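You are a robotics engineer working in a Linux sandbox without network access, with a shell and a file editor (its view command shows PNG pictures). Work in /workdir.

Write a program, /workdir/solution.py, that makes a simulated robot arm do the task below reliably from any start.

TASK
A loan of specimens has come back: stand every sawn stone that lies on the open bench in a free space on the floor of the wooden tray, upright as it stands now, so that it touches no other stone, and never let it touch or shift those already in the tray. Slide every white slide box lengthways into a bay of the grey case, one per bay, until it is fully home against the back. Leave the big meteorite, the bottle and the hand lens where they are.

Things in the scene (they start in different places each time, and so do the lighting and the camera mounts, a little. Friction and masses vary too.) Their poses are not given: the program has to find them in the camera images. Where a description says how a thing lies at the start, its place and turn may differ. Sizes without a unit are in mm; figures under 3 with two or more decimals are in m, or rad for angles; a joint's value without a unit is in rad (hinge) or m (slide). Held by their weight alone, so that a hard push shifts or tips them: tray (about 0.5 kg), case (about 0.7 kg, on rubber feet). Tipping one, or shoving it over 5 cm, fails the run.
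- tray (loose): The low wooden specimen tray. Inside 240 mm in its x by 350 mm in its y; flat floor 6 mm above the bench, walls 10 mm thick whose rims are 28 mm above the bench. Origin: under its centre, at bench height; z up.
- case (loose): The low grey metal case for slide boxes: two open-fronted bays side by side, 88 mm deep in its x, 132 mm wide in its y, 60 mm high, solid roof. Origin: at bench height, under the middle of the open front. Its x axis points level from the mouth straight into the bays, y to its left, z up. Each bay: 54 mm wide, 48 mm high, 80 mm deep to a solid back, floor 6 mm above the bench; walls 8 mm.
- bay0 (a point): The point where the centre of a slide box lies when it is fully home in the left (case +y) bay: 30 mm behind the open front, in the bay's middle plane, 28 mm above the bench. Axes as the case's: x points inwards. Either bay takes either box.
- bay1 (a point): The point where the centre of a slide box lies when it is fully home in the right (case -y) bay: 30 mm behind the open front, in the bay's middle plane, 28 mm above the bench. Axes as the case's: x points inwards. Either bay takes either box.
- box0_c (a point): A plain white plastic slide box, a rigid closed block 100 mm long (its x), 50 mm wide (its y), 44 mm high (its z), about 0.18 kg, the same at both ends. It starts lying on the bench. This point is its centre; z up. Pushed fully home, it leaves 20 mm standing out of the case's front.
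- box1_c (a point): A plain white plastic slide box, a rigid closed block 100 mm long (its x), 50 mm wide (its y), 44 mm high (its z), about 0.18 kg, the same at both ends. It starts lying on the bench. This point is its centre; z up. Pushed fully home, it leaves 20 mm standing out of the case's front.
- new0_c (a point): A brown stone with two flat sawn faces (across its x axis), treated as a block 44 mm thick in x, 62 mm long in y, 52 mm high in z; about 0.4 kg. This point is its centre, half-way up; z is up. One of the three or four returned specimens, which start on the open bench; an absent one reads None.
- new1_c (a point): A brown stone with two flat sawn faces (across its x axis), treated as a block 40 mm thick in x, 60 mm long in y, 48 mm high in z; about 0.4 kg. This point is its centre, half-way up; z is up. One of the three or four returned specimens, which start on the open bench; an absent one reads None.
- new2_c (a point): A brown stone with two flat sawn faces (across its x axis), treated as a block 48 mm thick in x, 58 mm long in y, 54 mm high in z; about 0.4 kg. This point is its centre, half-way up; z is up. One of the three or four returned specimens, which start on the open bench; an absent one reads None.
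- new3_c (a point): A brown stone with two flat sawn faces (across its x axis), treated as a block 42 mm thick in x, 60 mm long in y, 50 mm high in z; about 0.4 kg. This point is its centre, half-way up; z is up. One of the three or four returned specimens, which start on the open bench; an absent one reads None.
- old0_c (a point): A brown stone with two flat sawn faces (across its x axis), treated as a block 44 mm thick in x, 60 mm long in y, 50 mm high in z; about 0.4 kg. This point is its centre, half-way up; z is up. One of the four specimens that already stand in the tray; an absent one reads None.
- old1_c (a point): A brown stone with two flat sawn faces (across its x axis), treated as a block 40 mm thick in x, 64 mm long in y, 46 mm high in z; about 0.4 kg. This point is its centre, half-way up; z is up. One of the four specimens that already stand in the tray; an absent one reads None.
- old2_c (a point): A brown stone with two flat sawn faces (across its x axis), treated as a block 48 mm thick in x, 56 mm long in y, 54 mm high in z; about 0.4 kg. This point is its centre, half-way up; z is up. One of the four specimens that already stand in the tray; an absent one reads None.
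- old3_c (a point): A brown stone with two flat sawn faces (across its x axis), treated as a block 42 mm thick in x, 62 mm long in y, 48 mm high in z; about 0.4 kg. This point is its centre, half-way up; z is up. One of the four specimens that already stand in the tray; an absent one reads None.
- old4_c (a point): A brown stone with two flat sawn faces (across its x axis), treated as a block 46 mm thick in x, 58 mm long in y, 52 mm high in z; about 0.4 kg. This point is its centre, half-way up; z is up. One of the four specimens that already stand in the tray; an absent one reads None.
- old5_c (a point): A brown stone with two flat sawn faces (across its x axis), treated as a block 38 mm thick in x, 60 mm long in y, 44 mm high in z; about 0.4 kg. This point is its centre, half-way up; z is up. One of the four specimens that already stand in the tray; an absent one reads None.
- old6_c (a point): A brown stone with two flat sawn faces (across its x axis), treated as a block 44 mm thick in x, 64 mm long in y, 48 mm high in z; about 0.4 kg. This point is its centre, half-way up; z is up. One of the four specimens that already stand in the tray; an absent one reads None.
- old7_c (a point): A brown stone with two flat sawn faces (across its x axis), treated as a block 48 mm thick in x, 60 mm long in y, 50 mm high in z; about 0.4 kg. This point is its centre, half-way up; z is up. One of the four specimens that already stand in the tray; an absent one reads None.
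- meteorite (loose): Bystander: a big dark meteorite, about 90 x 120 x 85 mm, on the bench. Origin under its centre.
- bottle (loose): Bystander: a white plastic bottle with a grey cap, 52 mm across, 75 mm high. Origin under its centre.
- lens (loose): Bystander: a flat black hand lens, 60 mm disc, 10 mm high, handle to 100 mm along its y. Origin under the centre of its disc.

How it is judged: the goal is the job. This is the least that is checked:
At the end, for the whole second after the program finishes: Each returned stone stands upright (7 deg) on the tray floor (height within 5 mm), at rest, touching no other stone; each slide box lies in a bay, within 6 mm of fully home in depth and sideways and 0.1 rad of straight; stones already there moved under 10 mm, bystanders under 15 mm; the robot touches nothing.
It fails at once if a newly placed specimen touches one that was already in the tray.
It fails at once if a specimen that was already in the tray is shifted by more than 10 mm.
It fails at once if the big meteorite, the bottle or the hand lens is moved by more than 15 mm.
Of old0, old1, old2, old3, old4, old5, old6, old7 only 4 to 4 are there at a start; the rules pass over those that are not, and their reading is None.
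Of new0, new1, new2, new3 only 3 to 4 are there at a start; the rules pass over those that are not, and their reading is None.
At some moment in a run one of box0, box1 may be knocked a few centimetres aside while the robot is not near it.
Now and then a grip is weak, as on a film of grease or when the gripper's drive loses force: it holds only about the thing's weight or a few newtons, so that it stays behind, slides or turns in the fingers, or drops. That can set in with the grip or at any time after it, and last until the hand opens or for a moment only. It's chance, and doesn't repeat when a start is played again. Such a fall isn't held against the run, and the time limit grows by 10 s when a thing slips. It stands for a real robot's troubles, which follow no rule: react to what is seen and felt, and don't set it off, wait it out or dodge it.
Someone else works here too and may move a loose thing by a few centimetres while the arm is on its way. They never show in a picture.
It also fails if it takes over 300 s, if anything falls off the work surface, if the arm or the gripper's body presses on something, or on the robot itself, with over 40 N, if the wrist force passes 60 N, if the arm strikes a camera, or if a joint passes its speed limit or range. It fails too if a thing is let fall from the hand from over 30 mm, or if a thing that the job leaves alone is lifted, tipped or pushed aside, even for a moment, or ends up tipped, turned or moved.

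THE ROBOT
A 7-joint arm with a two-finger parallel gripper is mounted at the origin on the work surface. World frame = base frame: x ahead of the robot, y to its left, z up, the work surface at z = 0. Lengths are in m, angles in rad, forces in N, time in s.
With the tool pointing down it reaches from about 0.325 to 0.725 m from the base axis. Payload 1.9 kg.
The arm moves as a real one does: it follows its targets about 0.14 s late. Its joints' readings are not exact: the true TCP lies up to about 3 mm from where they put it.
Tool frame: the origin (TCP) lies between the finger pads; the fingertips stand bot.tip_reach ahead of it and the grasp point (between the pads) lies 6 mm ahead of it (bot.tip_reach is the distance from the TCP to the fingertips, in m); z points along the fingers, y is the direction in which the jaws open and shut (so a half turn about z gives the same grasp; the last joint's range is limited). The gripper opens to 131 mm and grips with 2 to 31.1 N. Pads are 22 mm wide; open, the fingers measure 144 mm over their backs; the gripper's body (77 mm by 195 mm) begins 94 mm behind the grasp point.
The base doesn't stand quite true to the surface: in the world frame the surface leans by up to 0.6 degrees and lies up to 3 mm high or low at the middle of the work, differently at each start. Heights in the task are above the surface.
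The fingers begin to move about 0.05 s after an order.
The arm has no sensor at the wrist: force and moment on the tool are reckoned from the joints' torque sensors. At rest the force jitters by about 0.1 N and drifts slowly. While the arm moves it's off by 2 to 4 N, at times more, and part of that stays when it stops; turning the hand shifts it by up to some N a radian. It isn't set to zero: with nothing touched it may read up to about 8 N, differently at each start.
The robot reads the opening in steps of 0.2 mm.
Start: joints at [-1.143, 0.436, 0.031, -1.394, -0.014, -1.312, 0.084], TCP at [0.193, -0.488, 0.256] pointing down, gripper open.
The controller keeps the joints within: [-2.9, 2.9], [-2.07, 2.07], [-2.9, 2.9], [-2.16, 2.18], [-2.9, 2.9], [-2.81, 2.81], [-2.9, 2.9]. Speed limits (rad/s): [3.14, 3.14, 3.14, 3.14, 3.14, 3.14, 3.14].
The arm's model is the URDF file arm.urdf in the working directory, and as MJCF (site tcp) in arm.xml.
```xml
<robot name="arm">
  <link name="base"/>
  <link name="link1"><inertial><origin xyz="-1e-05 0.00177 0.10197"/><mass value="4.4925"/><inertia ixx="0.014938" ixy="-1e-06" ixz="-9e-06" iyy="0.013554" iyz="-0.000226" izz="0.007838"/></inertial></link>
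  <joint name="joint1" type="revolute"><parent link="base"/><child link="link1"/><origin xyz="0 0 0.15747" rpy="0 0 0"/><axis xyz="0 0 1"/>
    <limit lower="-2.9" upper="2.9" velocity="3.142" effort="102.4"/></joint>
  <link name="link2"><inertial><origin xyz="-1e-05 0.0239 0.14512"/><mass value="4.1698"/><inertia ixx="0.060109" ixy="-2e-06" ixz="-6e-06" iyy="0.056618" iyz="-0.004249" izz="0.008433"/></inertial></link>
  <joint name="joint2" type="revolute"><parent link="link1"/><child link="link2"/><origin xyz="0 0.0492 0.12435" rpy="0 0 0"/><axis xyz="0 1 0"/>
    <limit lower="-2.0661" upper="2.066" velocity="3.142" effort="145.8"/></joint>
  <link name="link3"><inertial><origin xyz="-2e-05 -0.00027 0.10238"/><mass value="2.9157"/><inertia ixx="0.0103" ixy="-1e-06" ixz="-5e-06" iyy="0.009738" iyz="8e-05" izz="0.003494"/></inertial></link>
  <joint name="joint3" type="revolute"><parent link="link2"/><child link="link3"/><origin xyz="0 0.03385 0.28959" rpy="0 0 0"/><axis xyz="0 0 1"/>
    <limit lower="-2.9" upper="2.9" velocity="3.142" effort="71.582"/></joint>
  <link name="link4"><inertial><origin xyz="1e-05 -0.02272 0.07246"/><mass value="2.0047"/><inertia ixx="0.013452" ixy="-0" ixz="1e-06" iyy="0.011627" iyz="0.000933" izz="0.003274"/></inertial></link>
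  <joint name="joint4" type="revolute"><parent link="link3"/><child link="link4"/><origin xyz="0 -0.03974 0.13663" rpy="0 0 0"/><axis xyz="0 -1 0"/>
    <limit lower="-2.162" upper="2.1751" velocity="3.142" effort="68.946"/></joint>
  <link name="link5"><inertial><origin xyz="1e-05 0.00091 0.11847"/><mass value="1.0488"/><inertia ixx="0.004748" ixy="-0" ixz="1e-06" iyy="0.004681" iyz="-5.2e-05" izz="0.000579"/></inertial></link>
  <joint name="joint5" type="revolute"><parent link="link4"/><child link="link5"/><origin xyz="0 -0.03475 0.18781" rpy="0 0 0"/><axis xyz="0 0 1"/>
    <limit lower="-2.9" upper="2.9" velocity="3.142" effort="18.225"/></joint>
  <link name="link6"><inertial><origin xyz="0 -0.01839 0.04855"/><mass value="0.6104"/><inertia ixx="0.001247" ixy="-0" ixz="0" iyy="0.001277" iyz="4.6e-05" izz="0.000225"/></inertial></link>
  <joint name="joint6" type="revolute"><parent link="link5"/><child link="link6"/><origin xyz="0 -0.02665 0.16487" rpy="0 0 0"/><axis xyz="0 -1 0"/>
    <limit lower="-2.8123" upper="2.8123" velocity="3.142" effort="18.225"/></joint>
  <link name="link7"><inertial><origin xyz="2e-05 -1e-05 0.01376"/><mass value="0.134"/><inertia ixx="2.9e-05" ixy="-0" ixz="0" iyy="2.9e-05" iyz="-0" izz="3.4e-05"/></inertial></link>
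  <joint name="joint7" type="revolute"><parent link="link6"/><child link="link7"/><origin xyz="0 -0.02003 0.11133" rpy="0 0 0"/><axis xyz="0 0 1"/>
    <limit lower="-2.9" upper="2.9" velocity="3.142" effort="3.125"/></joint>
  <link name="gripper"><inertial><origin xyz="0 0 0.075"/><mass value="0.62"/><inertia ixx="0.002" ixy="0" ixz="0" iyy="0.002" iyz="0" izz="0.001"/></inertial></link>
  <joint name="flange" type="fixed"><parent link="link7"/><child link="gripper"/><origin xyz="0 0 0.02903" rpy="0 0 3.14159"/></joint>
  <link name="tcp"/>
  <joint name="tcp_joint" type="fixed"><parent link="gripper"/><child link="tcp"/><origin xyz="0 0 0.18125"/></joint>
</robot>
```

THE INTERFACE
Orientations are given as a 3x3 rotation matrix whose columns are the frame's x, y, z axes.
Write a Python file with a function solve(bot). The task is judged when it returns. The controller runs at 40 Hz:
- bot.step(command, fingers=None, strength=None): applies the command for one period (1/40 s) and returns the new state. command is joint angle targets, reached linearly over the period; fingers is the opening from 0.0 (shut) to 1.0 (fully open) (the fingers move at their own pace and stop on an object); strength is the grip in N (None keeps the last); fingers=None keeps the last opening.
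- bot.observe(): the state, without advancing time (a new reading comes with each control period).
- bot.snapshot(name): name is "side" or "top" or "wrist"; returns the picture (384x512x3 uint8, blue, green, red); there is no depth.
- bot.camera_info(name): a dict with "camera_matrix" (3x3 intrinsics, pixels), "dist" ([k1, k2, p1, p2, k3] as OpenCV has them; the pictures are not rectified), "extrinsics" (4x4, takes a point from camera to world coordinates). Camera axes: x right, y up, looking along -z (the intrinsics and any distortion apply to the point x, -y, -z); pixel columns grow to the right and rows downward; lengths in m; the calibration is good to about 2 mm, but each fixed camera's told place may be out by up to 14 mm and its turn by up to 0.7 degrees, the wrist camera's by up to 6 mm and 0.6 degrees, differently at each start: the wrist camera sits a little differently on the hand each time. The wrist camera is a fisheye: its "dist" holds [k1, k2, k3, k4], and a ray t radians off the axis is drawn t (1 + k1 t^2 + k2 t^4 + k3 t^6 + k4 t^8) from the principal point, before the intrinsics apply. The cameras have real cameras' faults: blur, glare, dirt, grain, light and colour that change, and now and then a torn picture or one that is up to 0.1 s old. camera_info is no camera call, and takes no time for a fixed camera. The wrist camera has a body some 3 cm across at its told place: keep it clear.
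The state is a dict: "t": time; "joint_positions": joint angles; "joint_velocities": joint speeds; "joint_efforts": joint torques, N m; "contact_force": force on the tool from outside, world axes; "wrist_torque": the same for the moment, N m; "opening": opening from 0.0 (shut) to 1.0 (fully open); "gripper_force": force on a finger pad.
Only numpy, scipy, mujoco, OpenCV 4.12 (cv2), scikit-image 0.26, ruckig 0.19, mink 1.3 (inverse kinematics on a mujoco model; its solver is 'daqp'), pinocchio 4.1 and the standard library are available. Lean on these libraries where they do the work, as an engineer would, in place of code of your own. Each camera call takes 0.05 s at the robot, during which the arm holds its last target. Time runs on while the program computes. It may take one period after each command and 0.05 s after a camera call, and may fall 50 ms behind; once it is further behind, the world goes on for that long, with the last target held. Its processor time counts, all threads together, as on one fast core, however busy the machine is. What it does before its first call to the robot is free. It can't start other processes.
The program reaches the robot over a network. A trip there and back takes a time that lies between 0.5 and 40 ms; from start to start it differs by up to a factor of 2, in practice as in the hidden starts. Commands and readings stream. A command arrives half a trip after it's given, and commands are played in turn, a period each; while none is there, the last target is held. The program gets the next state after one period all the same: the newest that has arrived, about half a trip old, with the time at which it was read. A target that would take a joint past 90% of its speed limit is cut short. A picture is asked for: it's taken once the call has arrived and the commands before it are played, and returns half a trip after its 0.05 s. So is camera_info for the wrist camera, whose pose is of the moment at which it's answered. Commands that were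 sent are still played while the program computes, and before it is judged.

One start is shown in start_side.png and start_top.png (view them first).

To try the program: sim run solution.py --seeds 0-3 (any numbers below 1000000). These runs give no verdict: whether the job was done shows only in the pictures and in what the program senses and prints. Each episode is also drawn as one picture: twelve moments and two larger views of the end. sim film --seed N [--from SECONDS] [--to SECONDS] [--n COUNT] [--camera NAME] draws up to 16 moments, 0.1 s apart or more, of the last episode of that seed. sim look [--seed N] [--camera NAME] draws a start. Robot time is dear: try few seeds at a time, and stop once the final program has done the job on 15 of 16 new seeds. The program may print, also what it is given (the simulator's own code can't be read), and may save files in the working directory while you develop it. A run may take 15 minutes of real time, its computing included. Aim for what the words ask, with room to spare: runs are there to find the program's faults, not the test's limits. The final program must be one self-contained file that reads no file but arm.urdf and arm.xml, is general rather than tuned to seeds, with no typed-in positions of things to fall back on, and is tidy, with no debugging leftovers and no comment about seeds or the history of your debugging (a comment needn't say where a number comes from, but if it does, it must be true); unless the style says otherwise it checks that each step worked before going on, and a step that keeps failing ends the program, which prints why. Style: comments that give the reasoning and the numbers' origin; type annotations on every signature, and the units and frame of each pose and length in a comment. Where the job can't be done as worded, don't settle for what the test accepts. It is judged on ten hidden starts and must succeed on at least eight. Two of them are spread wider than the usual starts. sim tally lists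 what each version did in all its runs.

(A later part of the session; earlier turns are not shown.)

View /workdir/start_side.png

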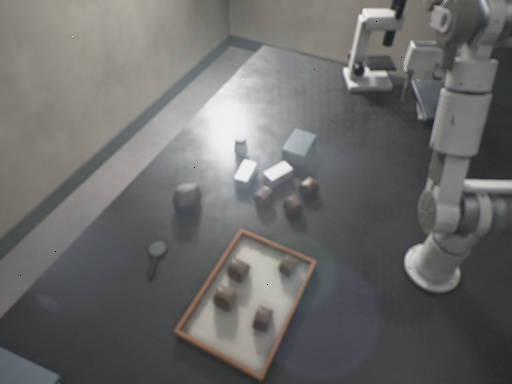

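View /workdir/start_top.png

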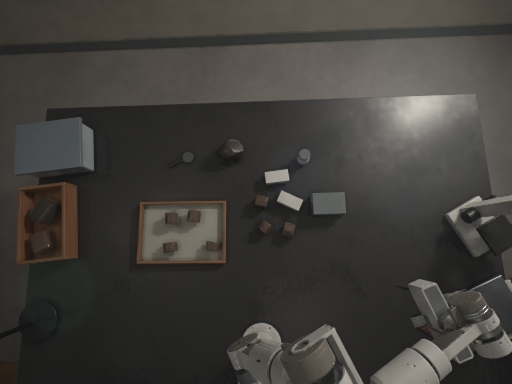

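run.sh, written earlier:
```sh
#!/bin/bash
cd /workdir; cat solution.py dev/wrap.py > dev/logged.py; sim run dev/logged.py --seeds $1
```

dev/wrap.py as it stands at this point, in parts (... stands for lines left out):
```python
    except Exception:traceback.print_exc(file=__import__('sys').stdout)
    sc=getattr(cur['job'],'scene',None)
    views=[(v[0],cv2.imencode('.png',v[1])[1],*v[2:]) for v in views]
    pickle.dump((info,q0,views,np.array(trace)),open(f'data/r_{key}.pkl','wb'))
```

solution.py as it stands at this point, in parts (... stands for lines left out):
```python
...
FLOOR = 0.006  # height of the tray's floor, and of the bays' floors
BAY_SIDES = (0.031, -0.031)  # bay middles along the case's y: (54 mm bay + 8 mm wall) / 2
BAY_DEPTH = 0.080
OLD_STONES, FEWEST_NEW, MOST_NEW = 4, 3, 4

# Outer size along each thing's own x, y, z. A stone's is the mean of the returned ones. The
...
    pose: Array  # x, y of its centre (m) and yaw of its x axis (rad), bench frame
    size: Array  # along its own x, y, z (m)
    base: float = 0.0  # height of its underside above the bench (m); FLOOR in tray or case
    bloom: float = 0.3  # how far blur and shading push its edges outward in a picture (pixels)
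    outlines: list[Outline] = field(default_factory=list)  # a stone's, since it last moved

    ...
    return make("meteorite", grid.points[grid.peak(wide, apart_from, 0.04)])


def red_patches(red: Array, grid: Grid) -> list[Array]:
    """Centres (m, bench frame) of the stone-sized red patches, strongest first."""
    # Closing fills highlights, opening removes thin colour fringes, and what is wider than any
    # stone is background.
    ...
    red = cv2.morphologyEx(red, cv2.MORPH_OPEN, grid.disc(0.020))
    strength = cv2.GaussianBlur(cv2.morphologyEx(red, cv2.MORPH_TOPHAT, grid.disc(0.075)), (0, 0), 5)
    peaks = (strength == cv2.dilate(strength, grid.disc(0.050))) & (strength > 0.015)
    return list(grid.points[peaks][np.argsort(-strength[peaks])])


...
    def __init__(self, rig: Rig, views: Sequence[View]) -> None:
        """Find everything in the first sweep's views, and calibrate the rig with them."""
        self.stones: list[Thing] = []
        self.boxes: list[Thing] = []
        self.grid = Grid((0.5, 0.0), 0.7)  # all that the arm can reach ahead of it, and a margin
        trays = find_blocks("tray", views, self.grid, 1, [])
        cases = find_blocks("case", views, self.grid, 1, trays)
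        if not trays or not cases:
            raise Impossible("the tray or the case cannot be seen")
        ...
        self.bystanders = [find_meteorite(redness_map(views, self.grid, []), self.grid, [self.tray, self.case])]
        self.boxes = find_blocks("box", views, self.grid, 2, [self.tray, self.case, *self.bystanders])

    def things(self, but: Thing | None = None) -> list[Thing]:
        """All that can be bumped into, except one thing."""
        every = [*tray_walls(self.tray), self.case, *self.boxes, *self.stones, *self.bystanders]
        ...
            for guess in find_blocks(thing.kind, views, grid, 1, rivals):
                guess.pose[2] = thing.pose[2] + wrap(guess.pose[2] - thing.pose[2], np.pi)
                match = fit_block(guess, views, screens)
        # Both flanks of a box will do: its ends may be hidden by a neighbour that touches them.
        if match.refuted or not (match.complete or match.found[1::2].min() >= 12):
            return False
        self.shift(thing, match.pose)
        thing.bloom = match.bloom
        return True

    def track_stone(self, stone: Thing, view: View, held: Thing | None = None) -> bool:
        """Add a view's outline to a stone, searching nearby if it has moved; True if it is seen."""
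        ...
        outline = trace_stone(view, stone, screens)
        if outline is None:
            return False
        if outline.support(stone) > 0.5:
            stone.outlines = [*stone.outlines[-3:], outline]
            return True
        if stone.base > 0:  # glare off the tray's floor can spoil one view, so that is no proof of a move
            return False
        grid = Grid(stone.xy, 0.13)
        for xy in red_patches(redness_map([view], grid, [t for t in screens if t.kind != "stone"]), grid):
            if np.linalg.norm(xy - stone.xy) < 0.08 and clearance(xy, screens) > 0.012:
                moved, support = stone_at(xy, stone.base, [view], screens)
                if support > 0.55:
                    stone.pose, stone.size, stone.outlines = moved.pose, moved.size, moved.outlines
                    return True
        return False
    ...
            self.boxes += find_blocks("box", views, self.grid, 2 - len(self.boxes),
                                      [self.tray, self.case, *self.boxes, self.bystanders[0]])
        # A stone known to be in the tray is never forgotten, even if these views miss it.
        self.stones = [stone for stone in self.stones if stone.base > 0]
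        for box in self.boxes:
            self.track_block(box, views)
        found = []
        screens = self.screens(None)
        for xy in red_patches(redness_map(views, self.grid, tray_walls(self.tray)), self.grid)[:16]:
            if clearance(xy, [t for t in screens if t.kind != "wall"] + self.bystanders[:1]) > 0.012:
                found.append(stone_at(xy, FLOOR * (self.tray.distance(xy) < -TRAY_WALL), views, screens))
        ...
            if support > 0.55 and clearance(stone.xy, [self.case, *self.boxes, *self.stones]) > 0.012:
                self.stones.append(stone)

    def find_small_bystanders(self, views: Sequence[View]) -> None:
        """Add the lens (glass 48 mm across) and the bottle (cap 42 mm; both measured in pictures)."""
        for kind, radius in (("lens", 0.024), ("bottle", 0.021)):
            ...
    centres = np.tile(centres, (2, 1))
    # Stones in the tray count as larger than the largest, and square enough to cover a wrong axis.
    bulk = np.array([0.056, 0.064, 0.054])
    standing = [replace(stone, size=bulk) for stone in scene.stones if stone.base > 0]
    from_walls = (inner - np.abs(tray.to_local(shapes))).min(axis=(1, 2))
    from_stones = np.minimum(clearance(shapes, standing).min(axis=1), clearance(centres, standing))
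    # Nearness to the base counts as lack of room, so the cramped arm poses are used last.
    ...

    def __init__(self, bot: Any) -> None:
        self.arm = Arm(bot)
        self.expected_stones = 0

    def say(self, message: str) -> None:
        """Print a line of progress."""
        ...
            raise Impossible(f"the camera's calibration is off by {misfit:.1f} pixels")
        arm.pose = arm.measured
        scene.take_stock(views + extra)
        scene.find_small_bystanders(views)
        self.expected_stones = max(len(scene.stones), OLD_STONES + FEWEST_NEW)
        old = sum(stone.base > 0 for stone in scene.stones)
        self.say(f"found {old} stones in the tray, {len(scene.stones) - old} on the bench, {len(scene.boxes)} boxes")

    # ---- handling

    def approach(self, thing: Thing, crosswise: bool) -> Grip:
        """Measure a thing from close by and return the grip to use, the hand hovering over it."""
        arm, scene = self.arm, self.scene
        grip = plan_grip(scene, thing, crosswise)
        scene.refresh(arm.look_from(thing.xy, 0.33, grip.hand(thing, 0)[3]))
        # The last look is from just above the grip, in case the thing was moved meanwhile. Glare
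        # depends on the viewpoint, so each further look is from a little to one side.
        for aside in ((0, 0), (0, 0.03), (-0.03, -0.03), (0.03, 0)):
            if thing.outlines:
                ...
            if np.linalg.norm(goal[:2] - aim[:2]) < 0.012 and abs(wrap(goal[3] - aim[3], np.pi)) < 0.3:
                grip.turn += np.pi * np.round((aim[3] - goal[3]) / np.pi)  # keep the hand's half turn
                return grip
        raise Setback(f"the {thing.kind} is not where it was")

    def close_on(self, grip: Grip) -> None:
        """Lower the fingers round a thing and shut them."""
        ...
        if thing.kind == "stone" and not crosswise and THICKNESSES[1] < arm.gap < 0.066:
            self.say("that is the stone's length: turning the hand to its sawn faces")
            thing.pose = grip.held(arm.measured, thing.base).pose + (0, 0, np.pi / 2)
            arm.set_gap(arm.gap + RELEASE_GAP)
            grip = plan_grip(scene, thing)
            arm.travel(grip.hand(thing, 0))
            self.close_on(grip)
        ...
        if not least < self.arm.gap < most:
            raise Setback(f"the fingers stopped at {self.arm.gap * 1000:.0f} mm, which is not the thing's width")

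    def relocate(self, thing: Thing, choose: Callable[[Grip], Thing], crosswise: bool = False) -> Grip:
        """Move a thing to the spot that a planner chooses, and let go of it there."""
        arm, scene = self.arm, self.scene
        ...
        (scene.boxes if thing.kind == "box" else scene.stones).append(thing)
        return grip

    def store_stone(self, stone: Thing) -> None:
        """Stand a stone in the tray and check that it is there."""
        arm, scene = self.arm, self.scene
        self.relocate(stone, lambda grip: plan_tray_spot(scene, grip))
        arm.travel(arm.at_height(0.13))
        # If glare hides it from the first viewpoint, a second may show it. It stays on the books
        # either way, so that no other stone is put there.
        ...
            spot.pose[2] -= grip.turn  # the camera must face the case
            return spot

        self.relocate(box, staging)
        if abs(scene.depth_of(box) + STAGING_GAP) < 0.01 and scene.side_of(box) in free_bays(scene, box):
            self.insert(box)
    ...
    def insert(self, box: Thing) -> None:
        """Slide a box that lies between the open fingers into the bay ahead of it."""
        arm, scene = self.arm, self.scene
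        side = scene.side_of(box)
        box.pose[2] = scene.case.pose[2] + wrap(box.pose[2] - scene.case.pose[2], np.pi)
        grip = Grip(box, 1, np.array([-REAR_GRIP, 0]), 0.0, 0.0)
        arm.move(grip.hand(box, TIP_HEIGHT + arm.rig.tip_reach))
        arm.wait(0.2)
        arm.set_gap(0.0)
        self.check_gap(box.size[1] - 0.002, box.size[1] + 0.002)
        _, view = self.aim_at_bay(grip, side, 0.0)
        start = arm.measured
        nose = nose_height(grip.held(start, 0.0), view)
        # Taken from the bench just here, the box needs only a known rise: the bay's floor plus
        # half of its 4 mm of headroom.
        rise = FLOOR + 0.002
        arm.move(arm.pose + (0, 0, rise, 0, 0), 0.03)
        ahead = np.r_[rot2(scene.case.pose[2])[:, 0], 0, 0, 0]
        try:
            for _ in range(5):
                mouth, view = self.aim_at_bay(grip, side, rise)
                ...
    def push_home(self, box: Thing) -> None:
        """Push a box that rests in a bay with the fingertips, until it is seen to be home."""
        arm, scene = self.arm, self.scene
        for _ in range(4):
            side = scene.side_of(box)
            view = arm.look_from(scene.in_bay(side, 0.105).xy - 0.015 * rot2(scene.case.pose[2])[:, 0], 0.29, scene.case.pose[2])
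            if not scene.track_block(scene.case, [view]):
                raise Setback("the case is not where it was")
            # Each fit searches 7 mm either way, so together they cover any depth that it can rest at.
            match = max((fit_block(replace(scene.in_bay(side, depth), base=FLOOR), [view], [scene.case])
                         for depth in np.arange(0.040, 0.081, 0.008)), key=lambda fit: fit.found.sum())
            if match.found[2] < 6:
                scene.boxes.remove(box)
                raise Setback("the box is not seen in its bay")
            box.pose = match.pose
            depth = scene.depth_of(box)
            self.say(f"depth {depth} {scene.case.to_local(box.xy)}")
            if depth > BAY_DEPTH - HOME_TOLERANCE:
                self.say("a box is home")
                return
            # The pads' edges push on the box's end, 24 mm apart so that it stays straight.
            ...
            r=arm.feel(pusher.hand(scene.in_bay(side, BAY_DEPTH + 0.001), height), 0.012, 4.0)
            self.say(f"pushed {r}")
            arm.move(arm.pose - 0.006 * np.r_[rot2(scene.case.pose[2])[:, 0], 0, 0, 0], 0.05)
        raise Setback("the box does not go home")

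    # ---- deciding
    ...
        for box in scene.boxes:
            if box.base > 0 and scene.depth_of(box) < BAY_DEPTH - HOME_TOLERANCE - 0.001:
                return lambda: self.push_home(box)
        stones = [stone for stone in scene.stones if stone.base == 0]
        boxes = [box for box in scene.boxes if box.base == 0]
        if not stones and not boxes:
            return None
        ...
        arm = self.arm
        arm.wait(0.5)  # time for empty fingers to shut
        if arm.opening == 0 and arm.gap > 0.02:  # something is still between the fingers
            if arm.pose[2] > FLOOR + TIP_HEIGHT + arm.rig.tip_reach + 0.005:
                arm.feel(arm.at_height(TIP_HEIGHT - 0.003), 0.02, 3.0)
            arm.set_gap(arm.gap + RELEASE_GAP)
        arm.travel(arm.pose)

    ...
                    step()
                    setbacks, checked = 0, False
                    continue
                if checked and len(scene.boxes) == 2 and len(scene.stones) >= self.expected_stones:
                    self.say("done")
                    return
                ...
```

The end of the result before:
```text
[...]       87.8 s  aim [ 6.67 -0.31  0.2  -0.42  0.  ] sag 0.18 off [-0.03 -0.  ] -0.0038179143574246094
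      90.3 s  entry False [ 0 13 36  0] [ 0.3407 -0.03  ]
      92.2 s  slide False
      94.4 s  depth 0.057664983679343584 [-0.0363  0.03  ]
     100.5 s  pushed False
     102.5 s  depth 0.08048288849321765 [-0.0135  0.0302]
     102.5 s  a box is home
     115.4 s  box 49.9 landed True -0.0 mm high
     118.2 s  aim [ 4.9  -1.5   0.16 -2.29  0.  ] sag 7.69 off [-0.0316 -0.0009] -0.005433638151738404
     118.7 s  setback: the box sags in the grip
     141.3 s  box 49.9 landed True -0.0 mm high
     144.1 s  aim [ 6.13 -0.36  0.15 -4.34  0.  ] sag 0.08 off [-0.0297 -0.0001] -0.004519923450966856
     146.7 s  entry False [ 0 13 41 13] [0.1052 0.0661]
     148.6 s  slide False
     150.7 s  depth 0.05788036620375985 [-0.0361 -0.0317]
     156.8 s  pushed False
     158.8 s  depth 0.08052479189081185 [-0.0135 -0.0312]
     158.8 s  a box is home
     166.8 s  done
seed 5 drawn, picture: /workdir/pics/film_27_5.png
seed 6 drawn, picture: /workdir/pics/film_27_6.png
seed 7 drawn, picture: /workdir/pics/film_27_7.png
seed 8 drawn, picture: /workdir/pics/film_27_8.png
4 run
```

```bash
cd /workdir; cat > dev/rp.py <<'E'
import sys,pickle,glob;sys.path.insert(0,'.')
import solution
from solution import *
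np.set_printoptions(precision=3,suppress=True,linewidth=200)
def load(key):
    info,q0,views,tr=pickle.load(open(f'data/r_{key}.pkl','rb'));rig=Rig(info,q0,.017);vs=[]
    for t,p,r,o,c in views:
        im=cv2.imdecode(p,1).astype(np.float32);v=View(rig,im,r,o);v.t=t;v.im=cv2.remap(im,*rig.maps,1);vs.append(v)
    sc=Scene(rig,vs[:5]);calibrate(rig,vs[:9],[sc.tray,sc.case,*sc.boxes])
    for v in vs:v.locate()
    return rig,vs,sc
def sweeps(vs):
    i=9;out=[]
    while i<=len(vs)-5:
        if all(v.eye[2]>0.53 for v in vs[i:i+5]):out.append(vs[i:i+5]);i+=5
        else:i+=1
    return out
def tile(st,o):
    v=o.view;c=v.project(np.r_[st.xy,.03]);k=1300/v.scale(np.r_[st.xy,.03]);M=np.array([[k,0,80-k*c[0]],[0,k,80-k*c[1]]])
    im=cv2.warpAffine(np.clip(v.im*70/np.median(v.im),0,255).astype(np.uint8),M,(160,160),flags=cv2.INTER_CUBIC)
    for q,e in zip(o.pixels@M[:,:2].T+M[:,2],o.errors(st)):cv2.circle(im,tuple(np.round(q).astype(int)),1,(0,255,0) if abs(e)<.0035 else (0,0,255),-1)
    return im
if __name__=='__main__':
    tiles=[];SA=solution.stone_at
    def sa(xy,base,views,others):
        st,sup=SA(xy,base,views,others)
        if st.outlines and sup>.3:
            o=max(st.outlines,key=lambda o:o.support(st));im=tile(st,o)
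            cv2.putText(im,'%.2f %.2f'%tuple(st.xy),(2,12),0,.4,(0,255,255));cv2.putText(im,' '.join('%d'%(100*o.support(st)) for o in st.outlines),(2,155),0,.45,(0,255,255));tiles.append(im)
        return st,sup
    solution.stone_at=sa
    for key in sys.argv[1:]:
        rig,vs,sc=load(key);sc.take_stock(vs[:9]);sc.find_small_bystanders(vs[:5]);print(key,[(t.kind,t.pose) for t in sc.bystanders+sc.boxes],len(sc.stones))
        for sw in sweeps(vs)[:2]:
            while len(tiles)%12:tiles.append(tiles[0]*0)
            sc.stones=[];sc.take_stock(sw);print(sw[0].t,len(sc.stones))
        while len(tiles)%12:tiles.append(tiles[0]*0)
    cv2.imwrite('m.png',np.vstack([np.hstack(tiles[i:i+12]) for i in range(0,len(tiles),12)]))
E
python dev/rp.py 411200 411193 404970 442831
```

View /workdir/m.png

```text
411200 [('meteorite', array([0.788, 0.115, 0.   ])), ('lens', array([0.718, 0.247, 0.   ])), ('bottle', array([ 0.8  , -0.225,  0.   ])), ('box', array([ 0.435, -0.023,  2.747])), ('box', array([ 0.564, -0.085,  1.922]))] 8
73.5167 8
90.0083 7
411193 [('meteorite', array([0.81 , 0.095, 0.   ])), ('lens', array([0.762, 0.273, 0.   ])), ('bottle', array([ 0.778, -0.223,  0.   ])), ('box', array([ 0.475, -0.079,  2.07 ])), ('box', array([ 0.707, -0.072,  2.433]))] 8
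96.5667 9
114.85 9
404970 [('meteorite', array([0.818, 0.138, 0.   ])), ('lens', array([0.748, 0.278, 0.   ])), ('bottle', array([ 0.752, -0.24 ,  0.   ])), ('box', array([ 0.357, -0.238,  2.483])), ('box', array([ 0.453, -0.292,  2.416]))] 7
95.0917 7
124.3333 7
442831 [('meteorite', array([0.79 , 0.152, 0.   ])), ('lens', array([0.755, 0.305, 0.   ])), ('bottle', array([ 0.788, -0.215,  0.   ])), ('box', array([ 0.478, -0.015,  0.454])), ('box', array([0.567, 0.05 , 0.559]))] 7
135.6083 7
```

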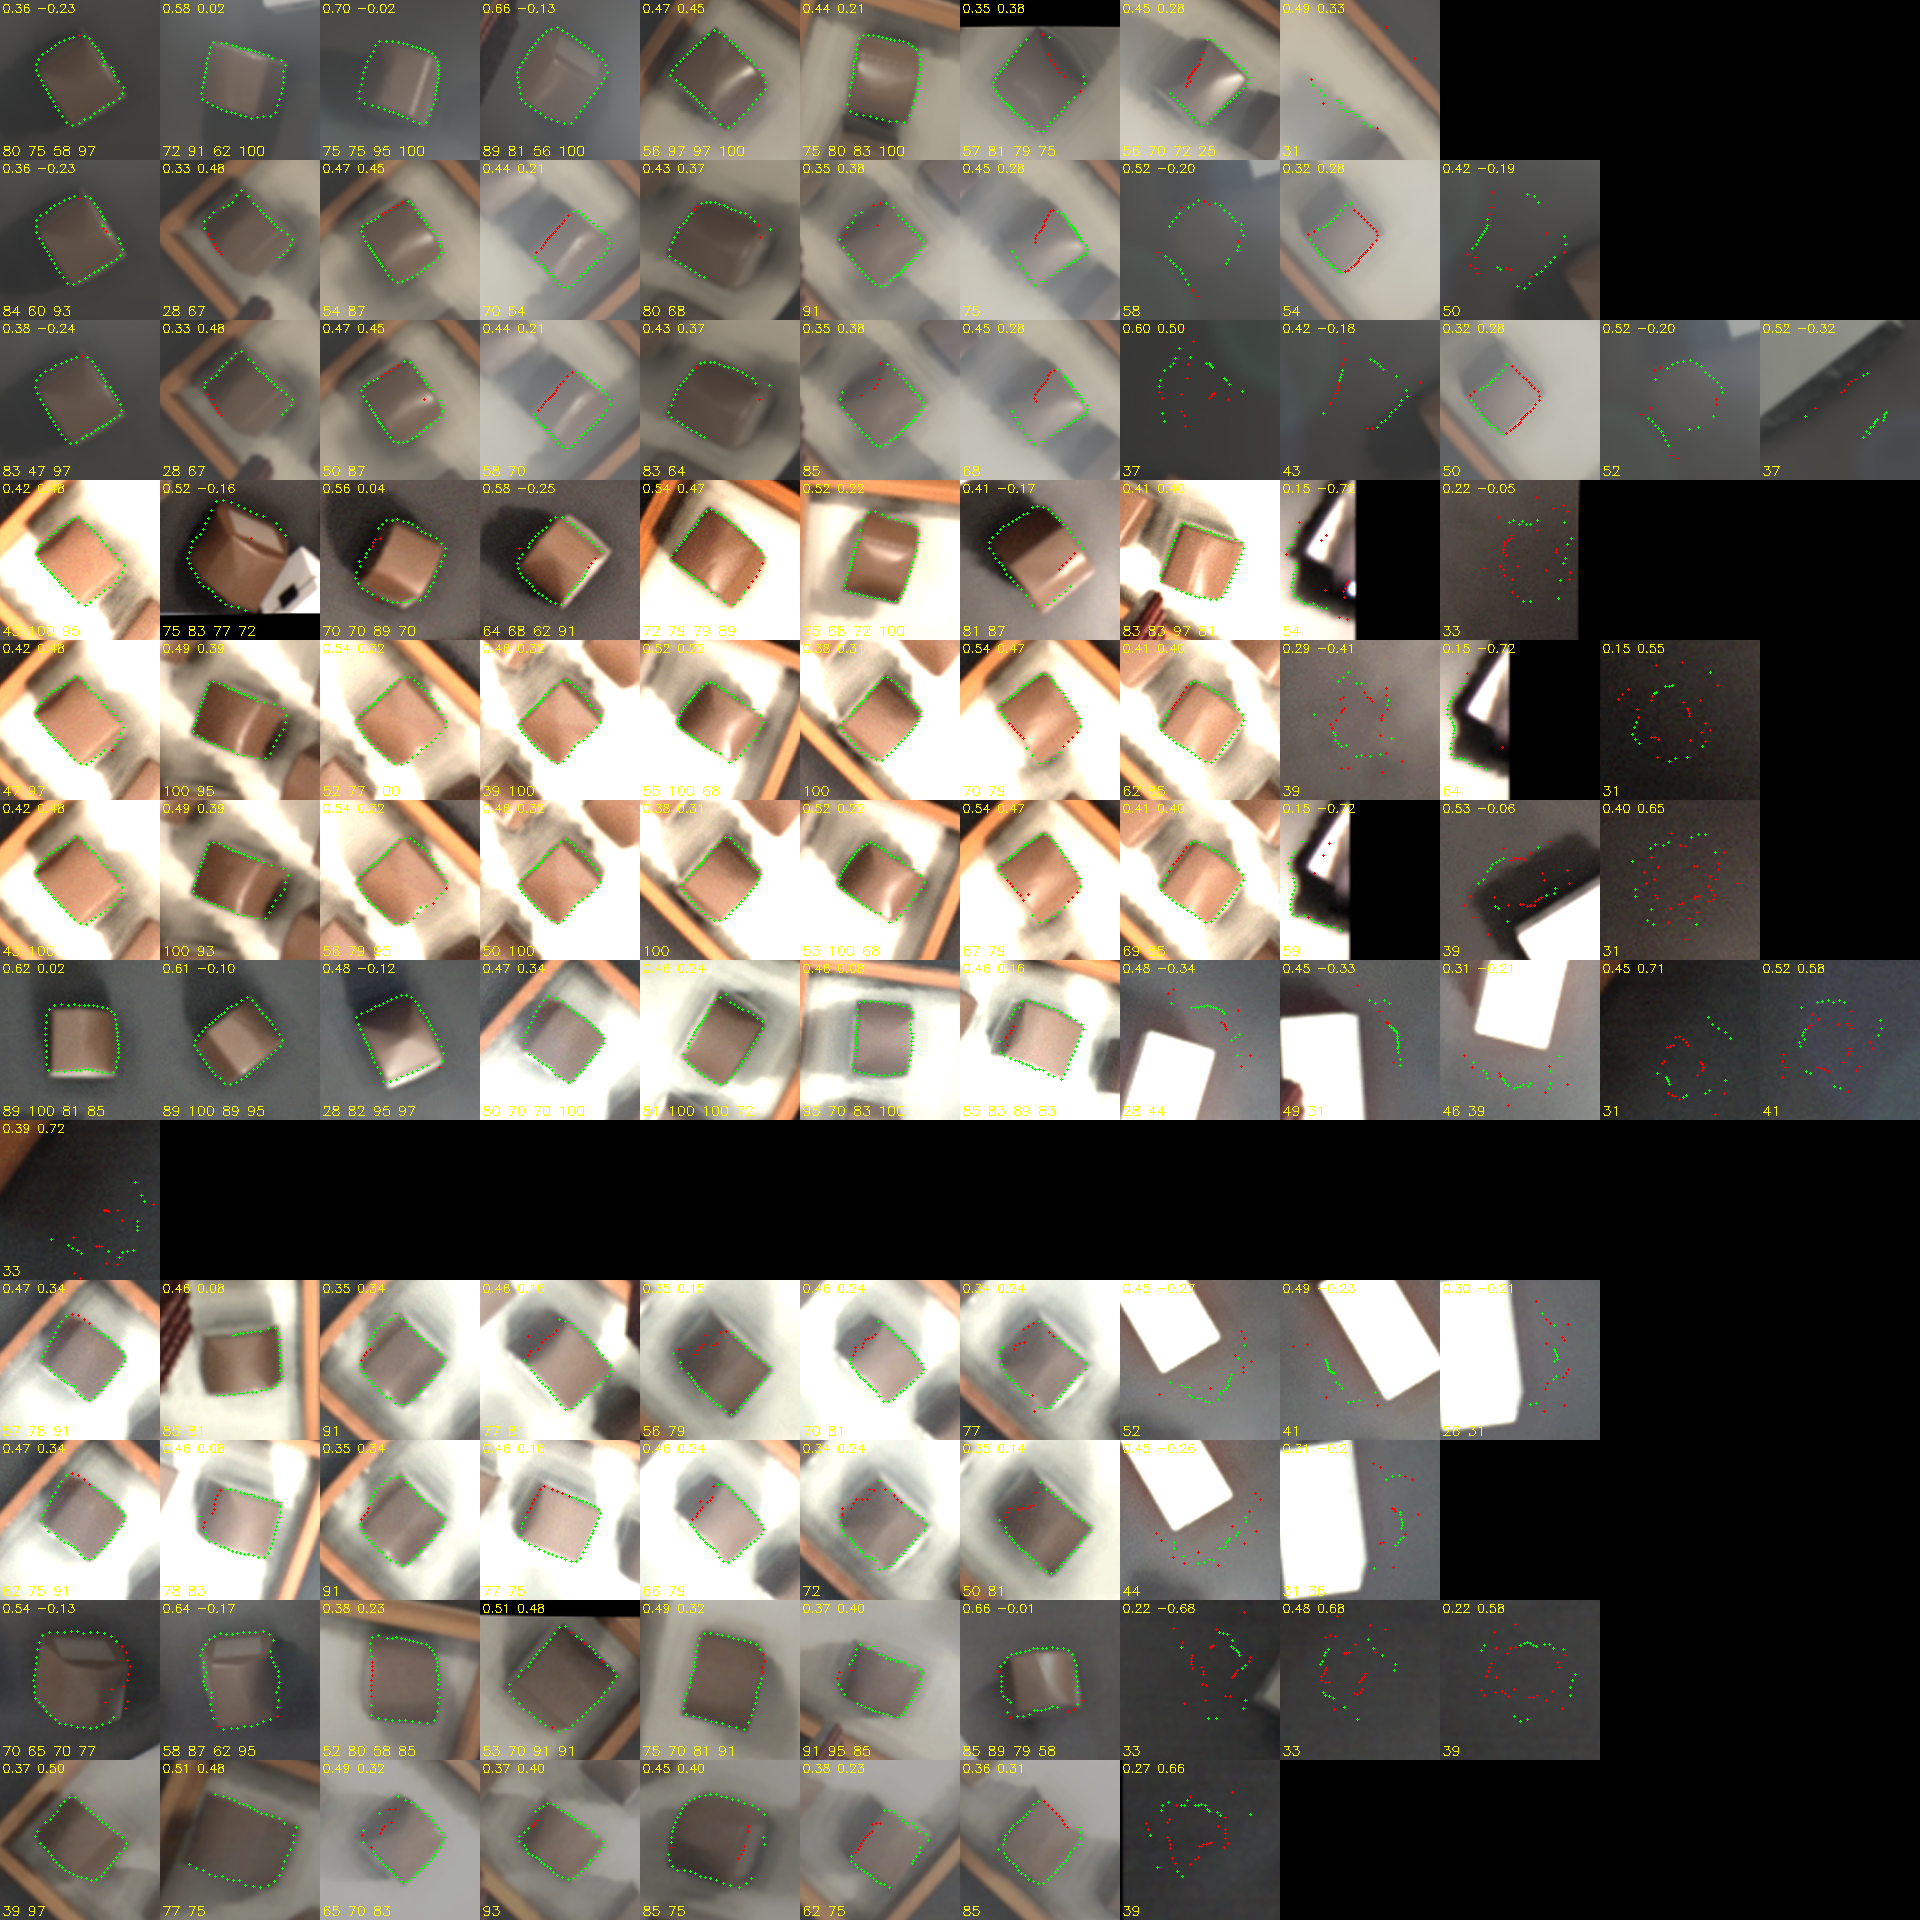

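```bash
cd /workdir; python - <<'E'
s=open('solution.py').read()
def rep(a,b,n=1):
    global s
    assert s.count(a)>=1,a
    s=s.replace(a,b)
def between(a,b,new):
    global s
    i=s.index(a);j=s.index(b,i);s=s[:i]+new+s[j:]
rep('''    bloom: float = 0.3''','''    settled: bool = False  # a stone that stood in the tray from the start, or was set down there
    bloom: float = 0.3''')
rep('''def red_patches(red: Array, grid: Grid) -> list[Array]:
    """Centres (m, bench frame) of the stone-sized red patches, strongest first."""''','''def red_patches(red: Array, grid: Grid) -> list[tuple[Array, float]]:
    """The stone-sized red patches, strongest first: centre (m, bench frame) and contrast."""''')
rep("    return list(grid.points[peaks][np.argsort(-strength[peaks])])","    return sorted(zip(grid.points[peaks], strength[peaks]), key=lambda patch: -patch[1])")
rep("for xy in red_patches(redness_map([view], grid, [t for t in screens if t.kind != \"stone\"]), grid):","for xy, _ in red_patches(redness_map([view], grid, [t for t in screens if t.kind != \"stone\"]), grid):")
rep("                if support > 0.55:\n                    stone.pose","                if support > 0.6:\n                    stone.pose")
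rep('''        self.boxes: list[Thing] = []
''','''        self.boxes: list[Thing] = []
        self.ghosts: list[Array] = []  # places (m) where a close look found no stone after all
        self.missing: set[Thing] = set()  # blocks that were plainly not in their place when last looked at
''')
rep('''        # Both flanks of a box will do''','''        if match.refuted:
            self.missing.add(thing)
        # Both flanks of a box will do''')
rep('''        thing.bloom = match.bloom
''','''        thing.bloom = match.bloom
        self.missing.discard(thing)
''')
rep('''        if outline.support(stone) > 0.5:
''','''        # Glare off the tray's floor washes the colour out, so less is asked of a stone in there,
        # and one spoilt view is no proof that it has moved.
        if outline.support(stone) > (0.35 if stone.base > 0 else 0.5):
''')
rep("        if stone.base > 0:  # glare off the tray's floor can spoil one view, so that is no proof of a move\n","        if stone.base > 0:\n")
between("        for xy in red_patches(redness_map(views","    def find_small",'''        for xy, contrast in red_patches(redness_map(views, self.grid, tray_walls(self.tray)), self.grid):
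            in_tray = self.tray.distance(xy) < -TRAY_WALL
            # Stones on the bench showed a contrast of 0.08 or more, lens flares 0.03 or less.
            likely = in_tray or (contrast > 0.04 and 0.3 < np.linalg.norm(xy) < 0.78 and abs(bearing(xy)) < 1.2)
            if likely and clearance(xy, [self.case, *self.boxes, *self.stones, self.bystanders[0]]) > 0.012:
                found.append(stone_at(xy, FLOOR * in_tray, views, screens))
        for stone, support in sorted(found, key=lambda pair: -pair[1]):
            haunted = any(np.linalg.norm(stone.xy - ghost) < 0.025 for ghost in self.ghosts)
            # In the tray a doubtful stone is safer kept, as it is only ever avoided.
            needed = 0.45 if stone.base > 0 else 0.75 if haunted else 0.55
            if support > needed and clearance(stone.xy, [self.case, *self.boxes, *self.stones]) > 0.012:
                self.stones.append(stone)

''')
rep("OLD_STONES, FEWEST_NEW, MOST_NEW = 4, 3, 4","OLD_STONES, FEWEST_NEW = 4, 3")
rep("        self.expected_stones = 0\n","        self.expected_stones = OLD_STONES + FEWEST_NEW  # how many must be in the tray at the end\n")
between("        scene.find_small_bystanders(views)\n","    # ---- handling",'''        scene.find_small_bystanders(views)
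        for shift in (-0.08, 0.08):  # closer looks, if glare has hidden a stone in the tray
            if len(scene.in_tray) < OLD_STONES:
                extra.append(arm.look_from(tray.to_bench((0, shift)), 0.38, bearing(tray.xy), 0.2))
                scene.take_stock(views + extra)
        if len(scene.in_tray) < OLD_STONES:
            raise Impossible("not all the stones in the tray can be seen, so no space in it is known to be free")
        for stone in scene.in_tray:
            stone.settled = True
        self.expected_stones = len(scene.in_tray) + FEWEST_NEW
        self.say(f"found {len(scene.in_tray)} stones in the tray, "
                 f"{len(scene.stones) - len(scene.in_tray)} on the bench, and {len(scene.boxes)} boxes")

''')
rep('''    def things(self, but''','''    @property
    def in_tray(self) -> list[Thing]:
        """The stones in the tray."""
        return [stone for stone in self.stones if stone.base > 0]

    def things(self, but''')
rep("self.stones = [stone for stone in self.stones if stone.base > 0]","self.stones = self.in_tray")
rep("for stone in scene.stones if stone.base > 0]\n    from_walls","for stone in scene.in_tray]\n    from_walls")
rep('''        raise Setback(f"the {thing.kind} is not where it was")
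''','''        if thing.kind == "stone":
            scene.ghosts.append(thing.xy)
        raise Setback(f"the {thing.kind} is not where it was")
''')
between("    def relocate(","    def store_stone",'''    def lost(self, grip: Grip) -> bool:
        """Whether the held thing has left the fingers."""
        return self.arm.gap < grip.thing.size[grip.axis] - 0.006

    def carry(self, grip: Grip, spot: Thing) -> float:
        """Lift the held thing and take it above a spot; returns the height (m) of its underside."""
        arm = self.arm
        goal = grip.hand(spot, 0)
        way, height = plan_route(self.scene, grip, arm.pose[:2], goal[:2])
        start = arm.at_height(height + TIP_HEIGHT)
        path = np.linspace(start, np.r_[goal[:2], start[2], goal[3:]], len(way))
        path[:, :2] = way
        if not (arm.move(start, 0.15, lambda: self.lost(grip)) and arm.follow(path, 0.25, 0.6, lambda: self.lost(grip))):
            raise Setback(f"the {grip.thing.kind} slipped from the fingers")
        return height

    def lower(self, base: float) -> float:
        """Lower a held thing until it rests; returns how far (m) above an expected height (m) that is.

        A thing that has slid in the fingers lands early, so the whole way down is felt for.
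        """
        arm = self.arm
        floor = arm.at_height(base + TIP_HEIGHT)
        up = np.array([0, 0, 1.0, 0, 0])
        width = arm.gap

        def empty() -> bool:
            return arm.gap < width - 0.006

        while not empty():
            early = arm.pose[2] > floor[2] + 0.009 and arm.feel(floor + 0.008 * up, 0.035, 3.5, empty)
            # An early touch may be noise, and letting go would then drop the thing: it must repeat.
            if arm.feel(arm.pose - 0.005 * up if early else floor - 0.006 * up, 0.008, 2.5, empty) or not early:
                break
        return arm.measured[2] - floor[2]

    def set_down(self, grip: Grip, base: float) -> bool:
        """Stand the held thing on a surface at a height (m) and let go; False if something is under it."""
        arm, thing = self.arm, grip.thing
        high = self.lower(base)
        if self.lost(grip):
            raise Setback(f"the {thing.kind} slipped from the fingers")
        self.say(f"{thing.kind} {arm.gap*1000:.1f} landed {high * 1000:.1f} mm high")
        if high > thing.size[2] - TIP_HEIGHT:  # more than it can have slid without falling out
            return False
        arm.set_gap(arm.gap + 2 * RELEASE_GAP)
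        thing.pose, thing.base = grip.held(arm.measured, base).pose, base
        (self.scene.boxes if thing.kind == "box" else self.scene.stones).append(thing)
        return True

    def relocate(self, thing: Thing, choose: Callable[[Grip], Thing], crosswise: bool = False,
                 into: Thing | None = None) -> None:
        """Move a thing to the spot that a planner chooses, in or at the tray or case if one is named."""
        arm, scene = self.arm, self.scene
        grip = self.pick(thing, crosswise)
        if thing.kind == "stone":  # now it is certain that this one exists
            self.expected_stones = max(self.expected_stones, len(scene.in_tray) + 1)
        for _ in range(3):
            spot = choose(grip)
            height = self.carry(grip, spot)
            before = [t.xy.copy() for t in scene.things()]
            scene.refresh(arm.look(), grip.held(arm.measured, height))
            if into in scene.missing:
                break
            if all(np.linalg.norm(t.xy - xy) < 0.005 for t, xy in zip(scene.things(), before)):
                if self.set_down(grip, spot.base):
                    return
                break
        self.carry(grip, thing)  # back to where it came from
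        self.set_down(grip, thing.base)
        raise Setback(f"the place for the {thing.kind} is not as it was")

''')
rep('''lambda grip: plan_tray_spot(scene, grip))
''','''lambda grip: plan_tray_spot(scene, grip), into=scene.tray)
        stone.settled = True
''')
rep("self.relocate(box, staging)","self.relocate(box, staging, into=scene.case)")
between("        for _ in range(4):\n            side = scene.side_of(box)","            if depth > BAY_DEPTH - HOME",'''        side = scene.side_of(box)
        for attempt in range(4):
            # From over the roof both the case's outline and the box's end are clear; the height
            # varies because glare depends on the viewpoint.
            view = arm.look_from(scene.case.to_bench((-0.005, side)), 0.29 + 0.015 * attempt, scene.case.pose[2])
            if not scene.track_block(scene.case, [view]):
                continue
            # Each fit searches 7 mm either way, so together they cover every depth.
            match = max((fit_block(replace(scene.in_bay(side, depth), base=FLOOR), [view], [scene.case])
                         for depth in np.arange(BAY_DEPTH, 0.005, -0.008)), key=lambda fit: fit.found[2])
            if match.found[2] < 6:
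                continue
            box.pose = match.pose
            depth = scene.depth_of(box)
            self.say(f"depth {depth} {scene.case.to_local(box.xy)}")
''')
rep('raise Setback("the box does not go home")','raise Setback("the box is not seen to go home")')
rep('''        stones = [stone for stone in scene.stones if stone.base == 0]
''','''        # A stone that slipped into the tray may stay if it stands clear of everything.
        stones = [stone for stone in scene.stones if stone.base == 0 or (
            not stone.settled and clearance(stone.to_bench(rim(*stone.size[:2])), scene.things(stone)).min() < 0.002)]
''')
between("            if arm.pose[2] > FLOOR + TIP_HEIGHT","            arm.set_gap(arm.gap + RELEASE_GAP)\n        arm.travel",'''            if arm.pose[2] > FLOOR + TIP_HEIGHT + arm.rig.tip_reach + 0.005:
                self.lower(0.0)
''')
rep("len(scene.stones) >= self.expected_stones","len(scene.in_tray) >= self.expected_stones")
open('solution.py','w').write(s)
s=open('dev/wrap.py').read()
s=s.replace("    class B:",'''    global plan_tray_spot
    PT=plan_tray_spot
    def plan_tray_spot(sc,g):
        sp=PT(sc,g);print('        spot clearance %.0f r %.3f room %.0f'%(1000*clearance(sp.to_bench(g.footprint()),sc.in_tray).min(),np.linalg.norm(sp.xy),g.room*1000));return sp
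    TB=Scene.track_block
    def tb(self,th,vs,held=None):
        p=th.pose.copy();was=th in self.missing;r=TB(self,th,vs,held)
        if th in self.missing and not was:print('        missing',th.kind,round(trace[-1][0],1))
        if np.linalg.norm(p[:2]-th.xy)>.004:print('        jump',th.kind,round(trace[-1][0],1),(th.pose-p)*1000)
        return r
    Scene.track_block=tb
    class B:''')
open('dev/wrap.py','w').write(s)
E
./run.sh 9-12 | grep -v -e slide -e pushed -e 'stands in' -e 'drawn'
```

```text
seed 9: ran (159.92 s, 4.42 s of it while the program computed)
  peaks (forces smoothed over 0.04 s; joint_speed as a share of its limit): {'wrist_N': 7.59, 'joint_speed': 0.68}; upsets: ['new0 was moved 22 mm at 19.6 s', 'box1 knocked at 43.7 s']
  printed:
    key 423626
      17.3 s  found 4 stones in the tray, 3 on the bench, and 2 boxes
    [-5.4624 -0.2432 -5.9274 -3.8882 -0.0534  2.3099 -1.3658 -0.4234 -0.1291  0.5311  0.4385  0.237  -0.4608 -0.2398 -0.453 ]
            spot clearance 92 r 0.658 room 30
      33.6 s  stone 47.8 landed 0.5 mm high
            spot clearance 26 r 0.639 room 30
      51.1 s  stone 41.7 landed 0.4 mm high
            missing box 55.8
            spot clearance 28 r 0.523 room 30
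      67.3 s  stone 43.8 landed 6.2 mm high
      78.1 s  setback: the box slipped from the fingers
     100.7 s  box 49.9 landed 0.5 mm high
     103.5 s  aim [6.66 0.13 0.26 0.82 0.  ] sag 0.15 off [-0.0296 -0.0002] -0.0018570262127938497
     104.4 s  aim [ 0.38  0.47 -0.2   0.83  0.  ] sag 0.07 off [-0.0294 -0.0002] -0.0014628142910562414
     106.7 s  entry False [ 0 12 30  0] [-0.1383 -0.0677]
     110.8 s  depth 0.058059519297281856 [-0.0359  0.0305]
     118.9 s  depth 0.07967496216484068 [-0.0143  0.0308]
     118.9 s  a box is home
     132.7 s  box 49.9 landed 0.5 mm high
     135.5 s  aim [ 5.7   0.18  0.15 -0.87  0.  ] sag 0.04 off [-0.0305 -0.0002] -0.00012153131736300504
     137.9 s  entry False [ 0 11 39 12] [-0.0784  0.0323]
     142.0 s  depth 0.057779504326785976 [-0.0362 -0.0319]
     150.1 s  depth 0.07979910890630634 [-0.0142 -0.0312]
     150.1 s  a box is home
     158.2 s  done
seed 10: ran (141.74 s, 3.88 s of it while the program computed)
  peaks (forces smoothed over 0.04 s; joint_speed as a share of its limit): {'wrist_N': 6.56, 'joint_speed': 0.66}; upsets: ['box0 knocked at 17.9 s']
  printed:
    key 445794
      17.5 s  found 4 stones in the tray, 3 on the bench, and 2 boxes
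    [-0.4121  6.1439 -2.6131  1.1399 -2.1526 -1.175   4.2857  3.9218 -0.0624  0.499   0.3151 -0.5713 -0.8128 -0.9594 -0.6122]
            spot clearance 36 r 0.609 room 30
      35.2 s  stone 48.2 landed 0.0 mm high
            jump box 39.8 [  4.841   -3.2357 -90.453 ]
            spot clearance 21 r 0.487 room 30
      51.4 s  stone 39.9 landed 1.0 mm high
            missing box 55.8
            spot clearance 26 r 0.500 room 30
      67.4 s  stone 41.9 landed 0.8 mm high
            jump box 71.3 [19.3617 -0.6703 12.4263]
      82.3 s  box 49.9 landed 0.7 mm high
      85.1 s  aim [ 6.29 -0.03  0.26 -0.47  0.  ] sag 0.05 off [-0.0298 -0.0003] -0.00423502166969382
      86.0 s  aim [ 0.26  0.41 -0.2  -0.7   0.  ] sag 0.10 off [-0.0297 -0.0002] -0.004777122861633343
      88.3 s  entry False [ 0 13 22  0] [ 0.2672 -0.016 ]
      92.3 s  depth 0.057999957823603 [-0.036  0.031]
     100.4 s  depth 0.08014598855858937 [-0.0139  0.0314]
     100.4 s  a box is home
     114.1 s  box 49.9 landed 0.4 mm high
     116.9 s  aim [ 6.69 -0.    0.26 -3.9   0.  ] sag 0.16 off [-0.03   -0.0003] -0.006372053069306424
     117.7 s  aim [ 0.03  0.54 -0.21 -1.17  0.  ] sag 0.08 off [-0.0299 -0.0002] -0.007264972331912284
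     120.1 s  entry False [ 0 13 11 13] [-0.2122 -0.2576]
     124.1 s  depth 0.058722282502825046 [-0.0353 -0.0308]
     132.1 s  depth 0.0801946028683393 [-0.0138 -0.0305]
     132.1 s  a box is home
     140.1 s  done
seed 11: ran (138.34 s, 3.92 s of it while the program computed)
  peaks (forces smoothed over 0.04 s; joint_speed as a share of its limit): {'wrist_N': 6.81, 'joint_speed': 0.66}; upsets: ['box1 knocked at 25.6 s']
  printed:
    key 398000
            jump box 17.0 [  1.4931   3.8987 -23.3859]
      17.0 s  found 4 stones in the tray, 3 on the bench, and 2 boxes
    [ 2.2563 -5.3699 -7.4735 -3.0102 -2.7691 -3.226  -2.5274 -4.4915 -2.2007 -0.231  -0.0946 -0.1217 -1.1211 -0.691   0.89  ]
            spot clearance 30 r 0.665 room 30
      32.6 s  stone 39.9 landed 0.0 mm high
            spot clearance 23 r 0.513 room 30
      49.5 s  stone 47.8 landed 0.1 mm high
            jump box 53.6 [37.1951  8.1349 -6.6457]
            spot clearance 22 r 0.471 room 30
      65.4 s  stone 41.7 landed -0.0 mm high
      80.3 s  box 49.9 landed 0.2 mm high
      83.1 s  aim [ 6.93 -0.5   0.21 -4.95  0.  ] sag 0.03 off [-0.0293 -0.0006] -0.007133863232535925
      85.6 s  entry False [ 0 14 21  0] [0.1286 0.0155]
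      89.7 s  depth 0.058347768401598145 [-0.0357  0.0304]
      97.7 s  depth 0.08027968056014201 [-0.0137  0.0306]
      97.7 s  a box is home
     111.4 s  box 49.9 landed 0.3 mm high
     114.2 s  aim [ 6.56 -1.23  0.25 -5.75  0.  ] sag 0.17 off [-0.03   -0.0005] -0.006567224847039296
     116.7 s  entry False [ 0 14 11 14] [-0.2207  0.0635]
     120.8 s  depth 0.05847084678447051 [-0.0355 -0.0312]
     128.8 s  depth 0.08033763246010452 [-0.0137 -0.0312]
     128.8 s  a box is home
     136.6 s  done
seed 12: ran (144.36 s, 4.02 s of it while the program computed)
  peaks (forces smoothed over 0.04 s; joint_speed as a share of its limit): {'wrist_N': 6.01, 'joint_speed': 0.67}; upsets: ['box0 knocked at 16.7 s']
  printed:
    key 406544
      17.5 s  found 4 stones in the tray, 3 on the bench, and 2 boxes
    [ 1.2064  5.8172 -6.9129 -1.7279  1.9037  4.2016 -4.3143 -4.2423  0.209   0.5272  0.246   0.5983 -1.4682 -0.2067  1.0912]
            jump box 21.1 [ 37.6264   8.6387 -20.7786]
            spot clearance 31 r 0.706 room 30
      36.8 s  stone 41.9 landed -0.4 mm high
            spot clearance 28 r 0.650 room 30
      53.9 s  stone 47.8 landed -0.2 mm high
            spot clearance 33 r 0.521 room 30
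      70.5 s  stone 40.1 landed 0.1 mm high
      85.3 s  box 49.9 landed -0.1 mm high
      88.1 s  aim [ 6.37 -1.03  0.19 -4.63  0.  ] sag 0.10 off [-0.03    0.0001] -0.004342830787897545
      90.6 s  entry False [ 0 11 23  0] [0.0023 0.1453]
      94.7 s  depth 0.057562213334854645 [-0.0364  0.0303]
     102.9 s  depth 0.07963692429676482 [-0.0144  0.0303]
     102.9 s  a box is home
     117.4 s  box 49.9 landed -0.0 mm high
     120.2 s  aim [ 6.05 -0.7   0.13 -1.79  0.  ] sag -0.02 off [-0.0304  0.0003] -0.002807100496622847
     122.7 s  entry False [ 0 11 22 11] [ 0.1643 -0.0352]
     126.7 s  depth 0.05775545567916159 [-0.0362 -0.0318]
     134.9 s  depth 0.07986625149289642 [-0.0141 -0.0315]
     134.9 s  a box is home
     142.7 s  done
4 run
```

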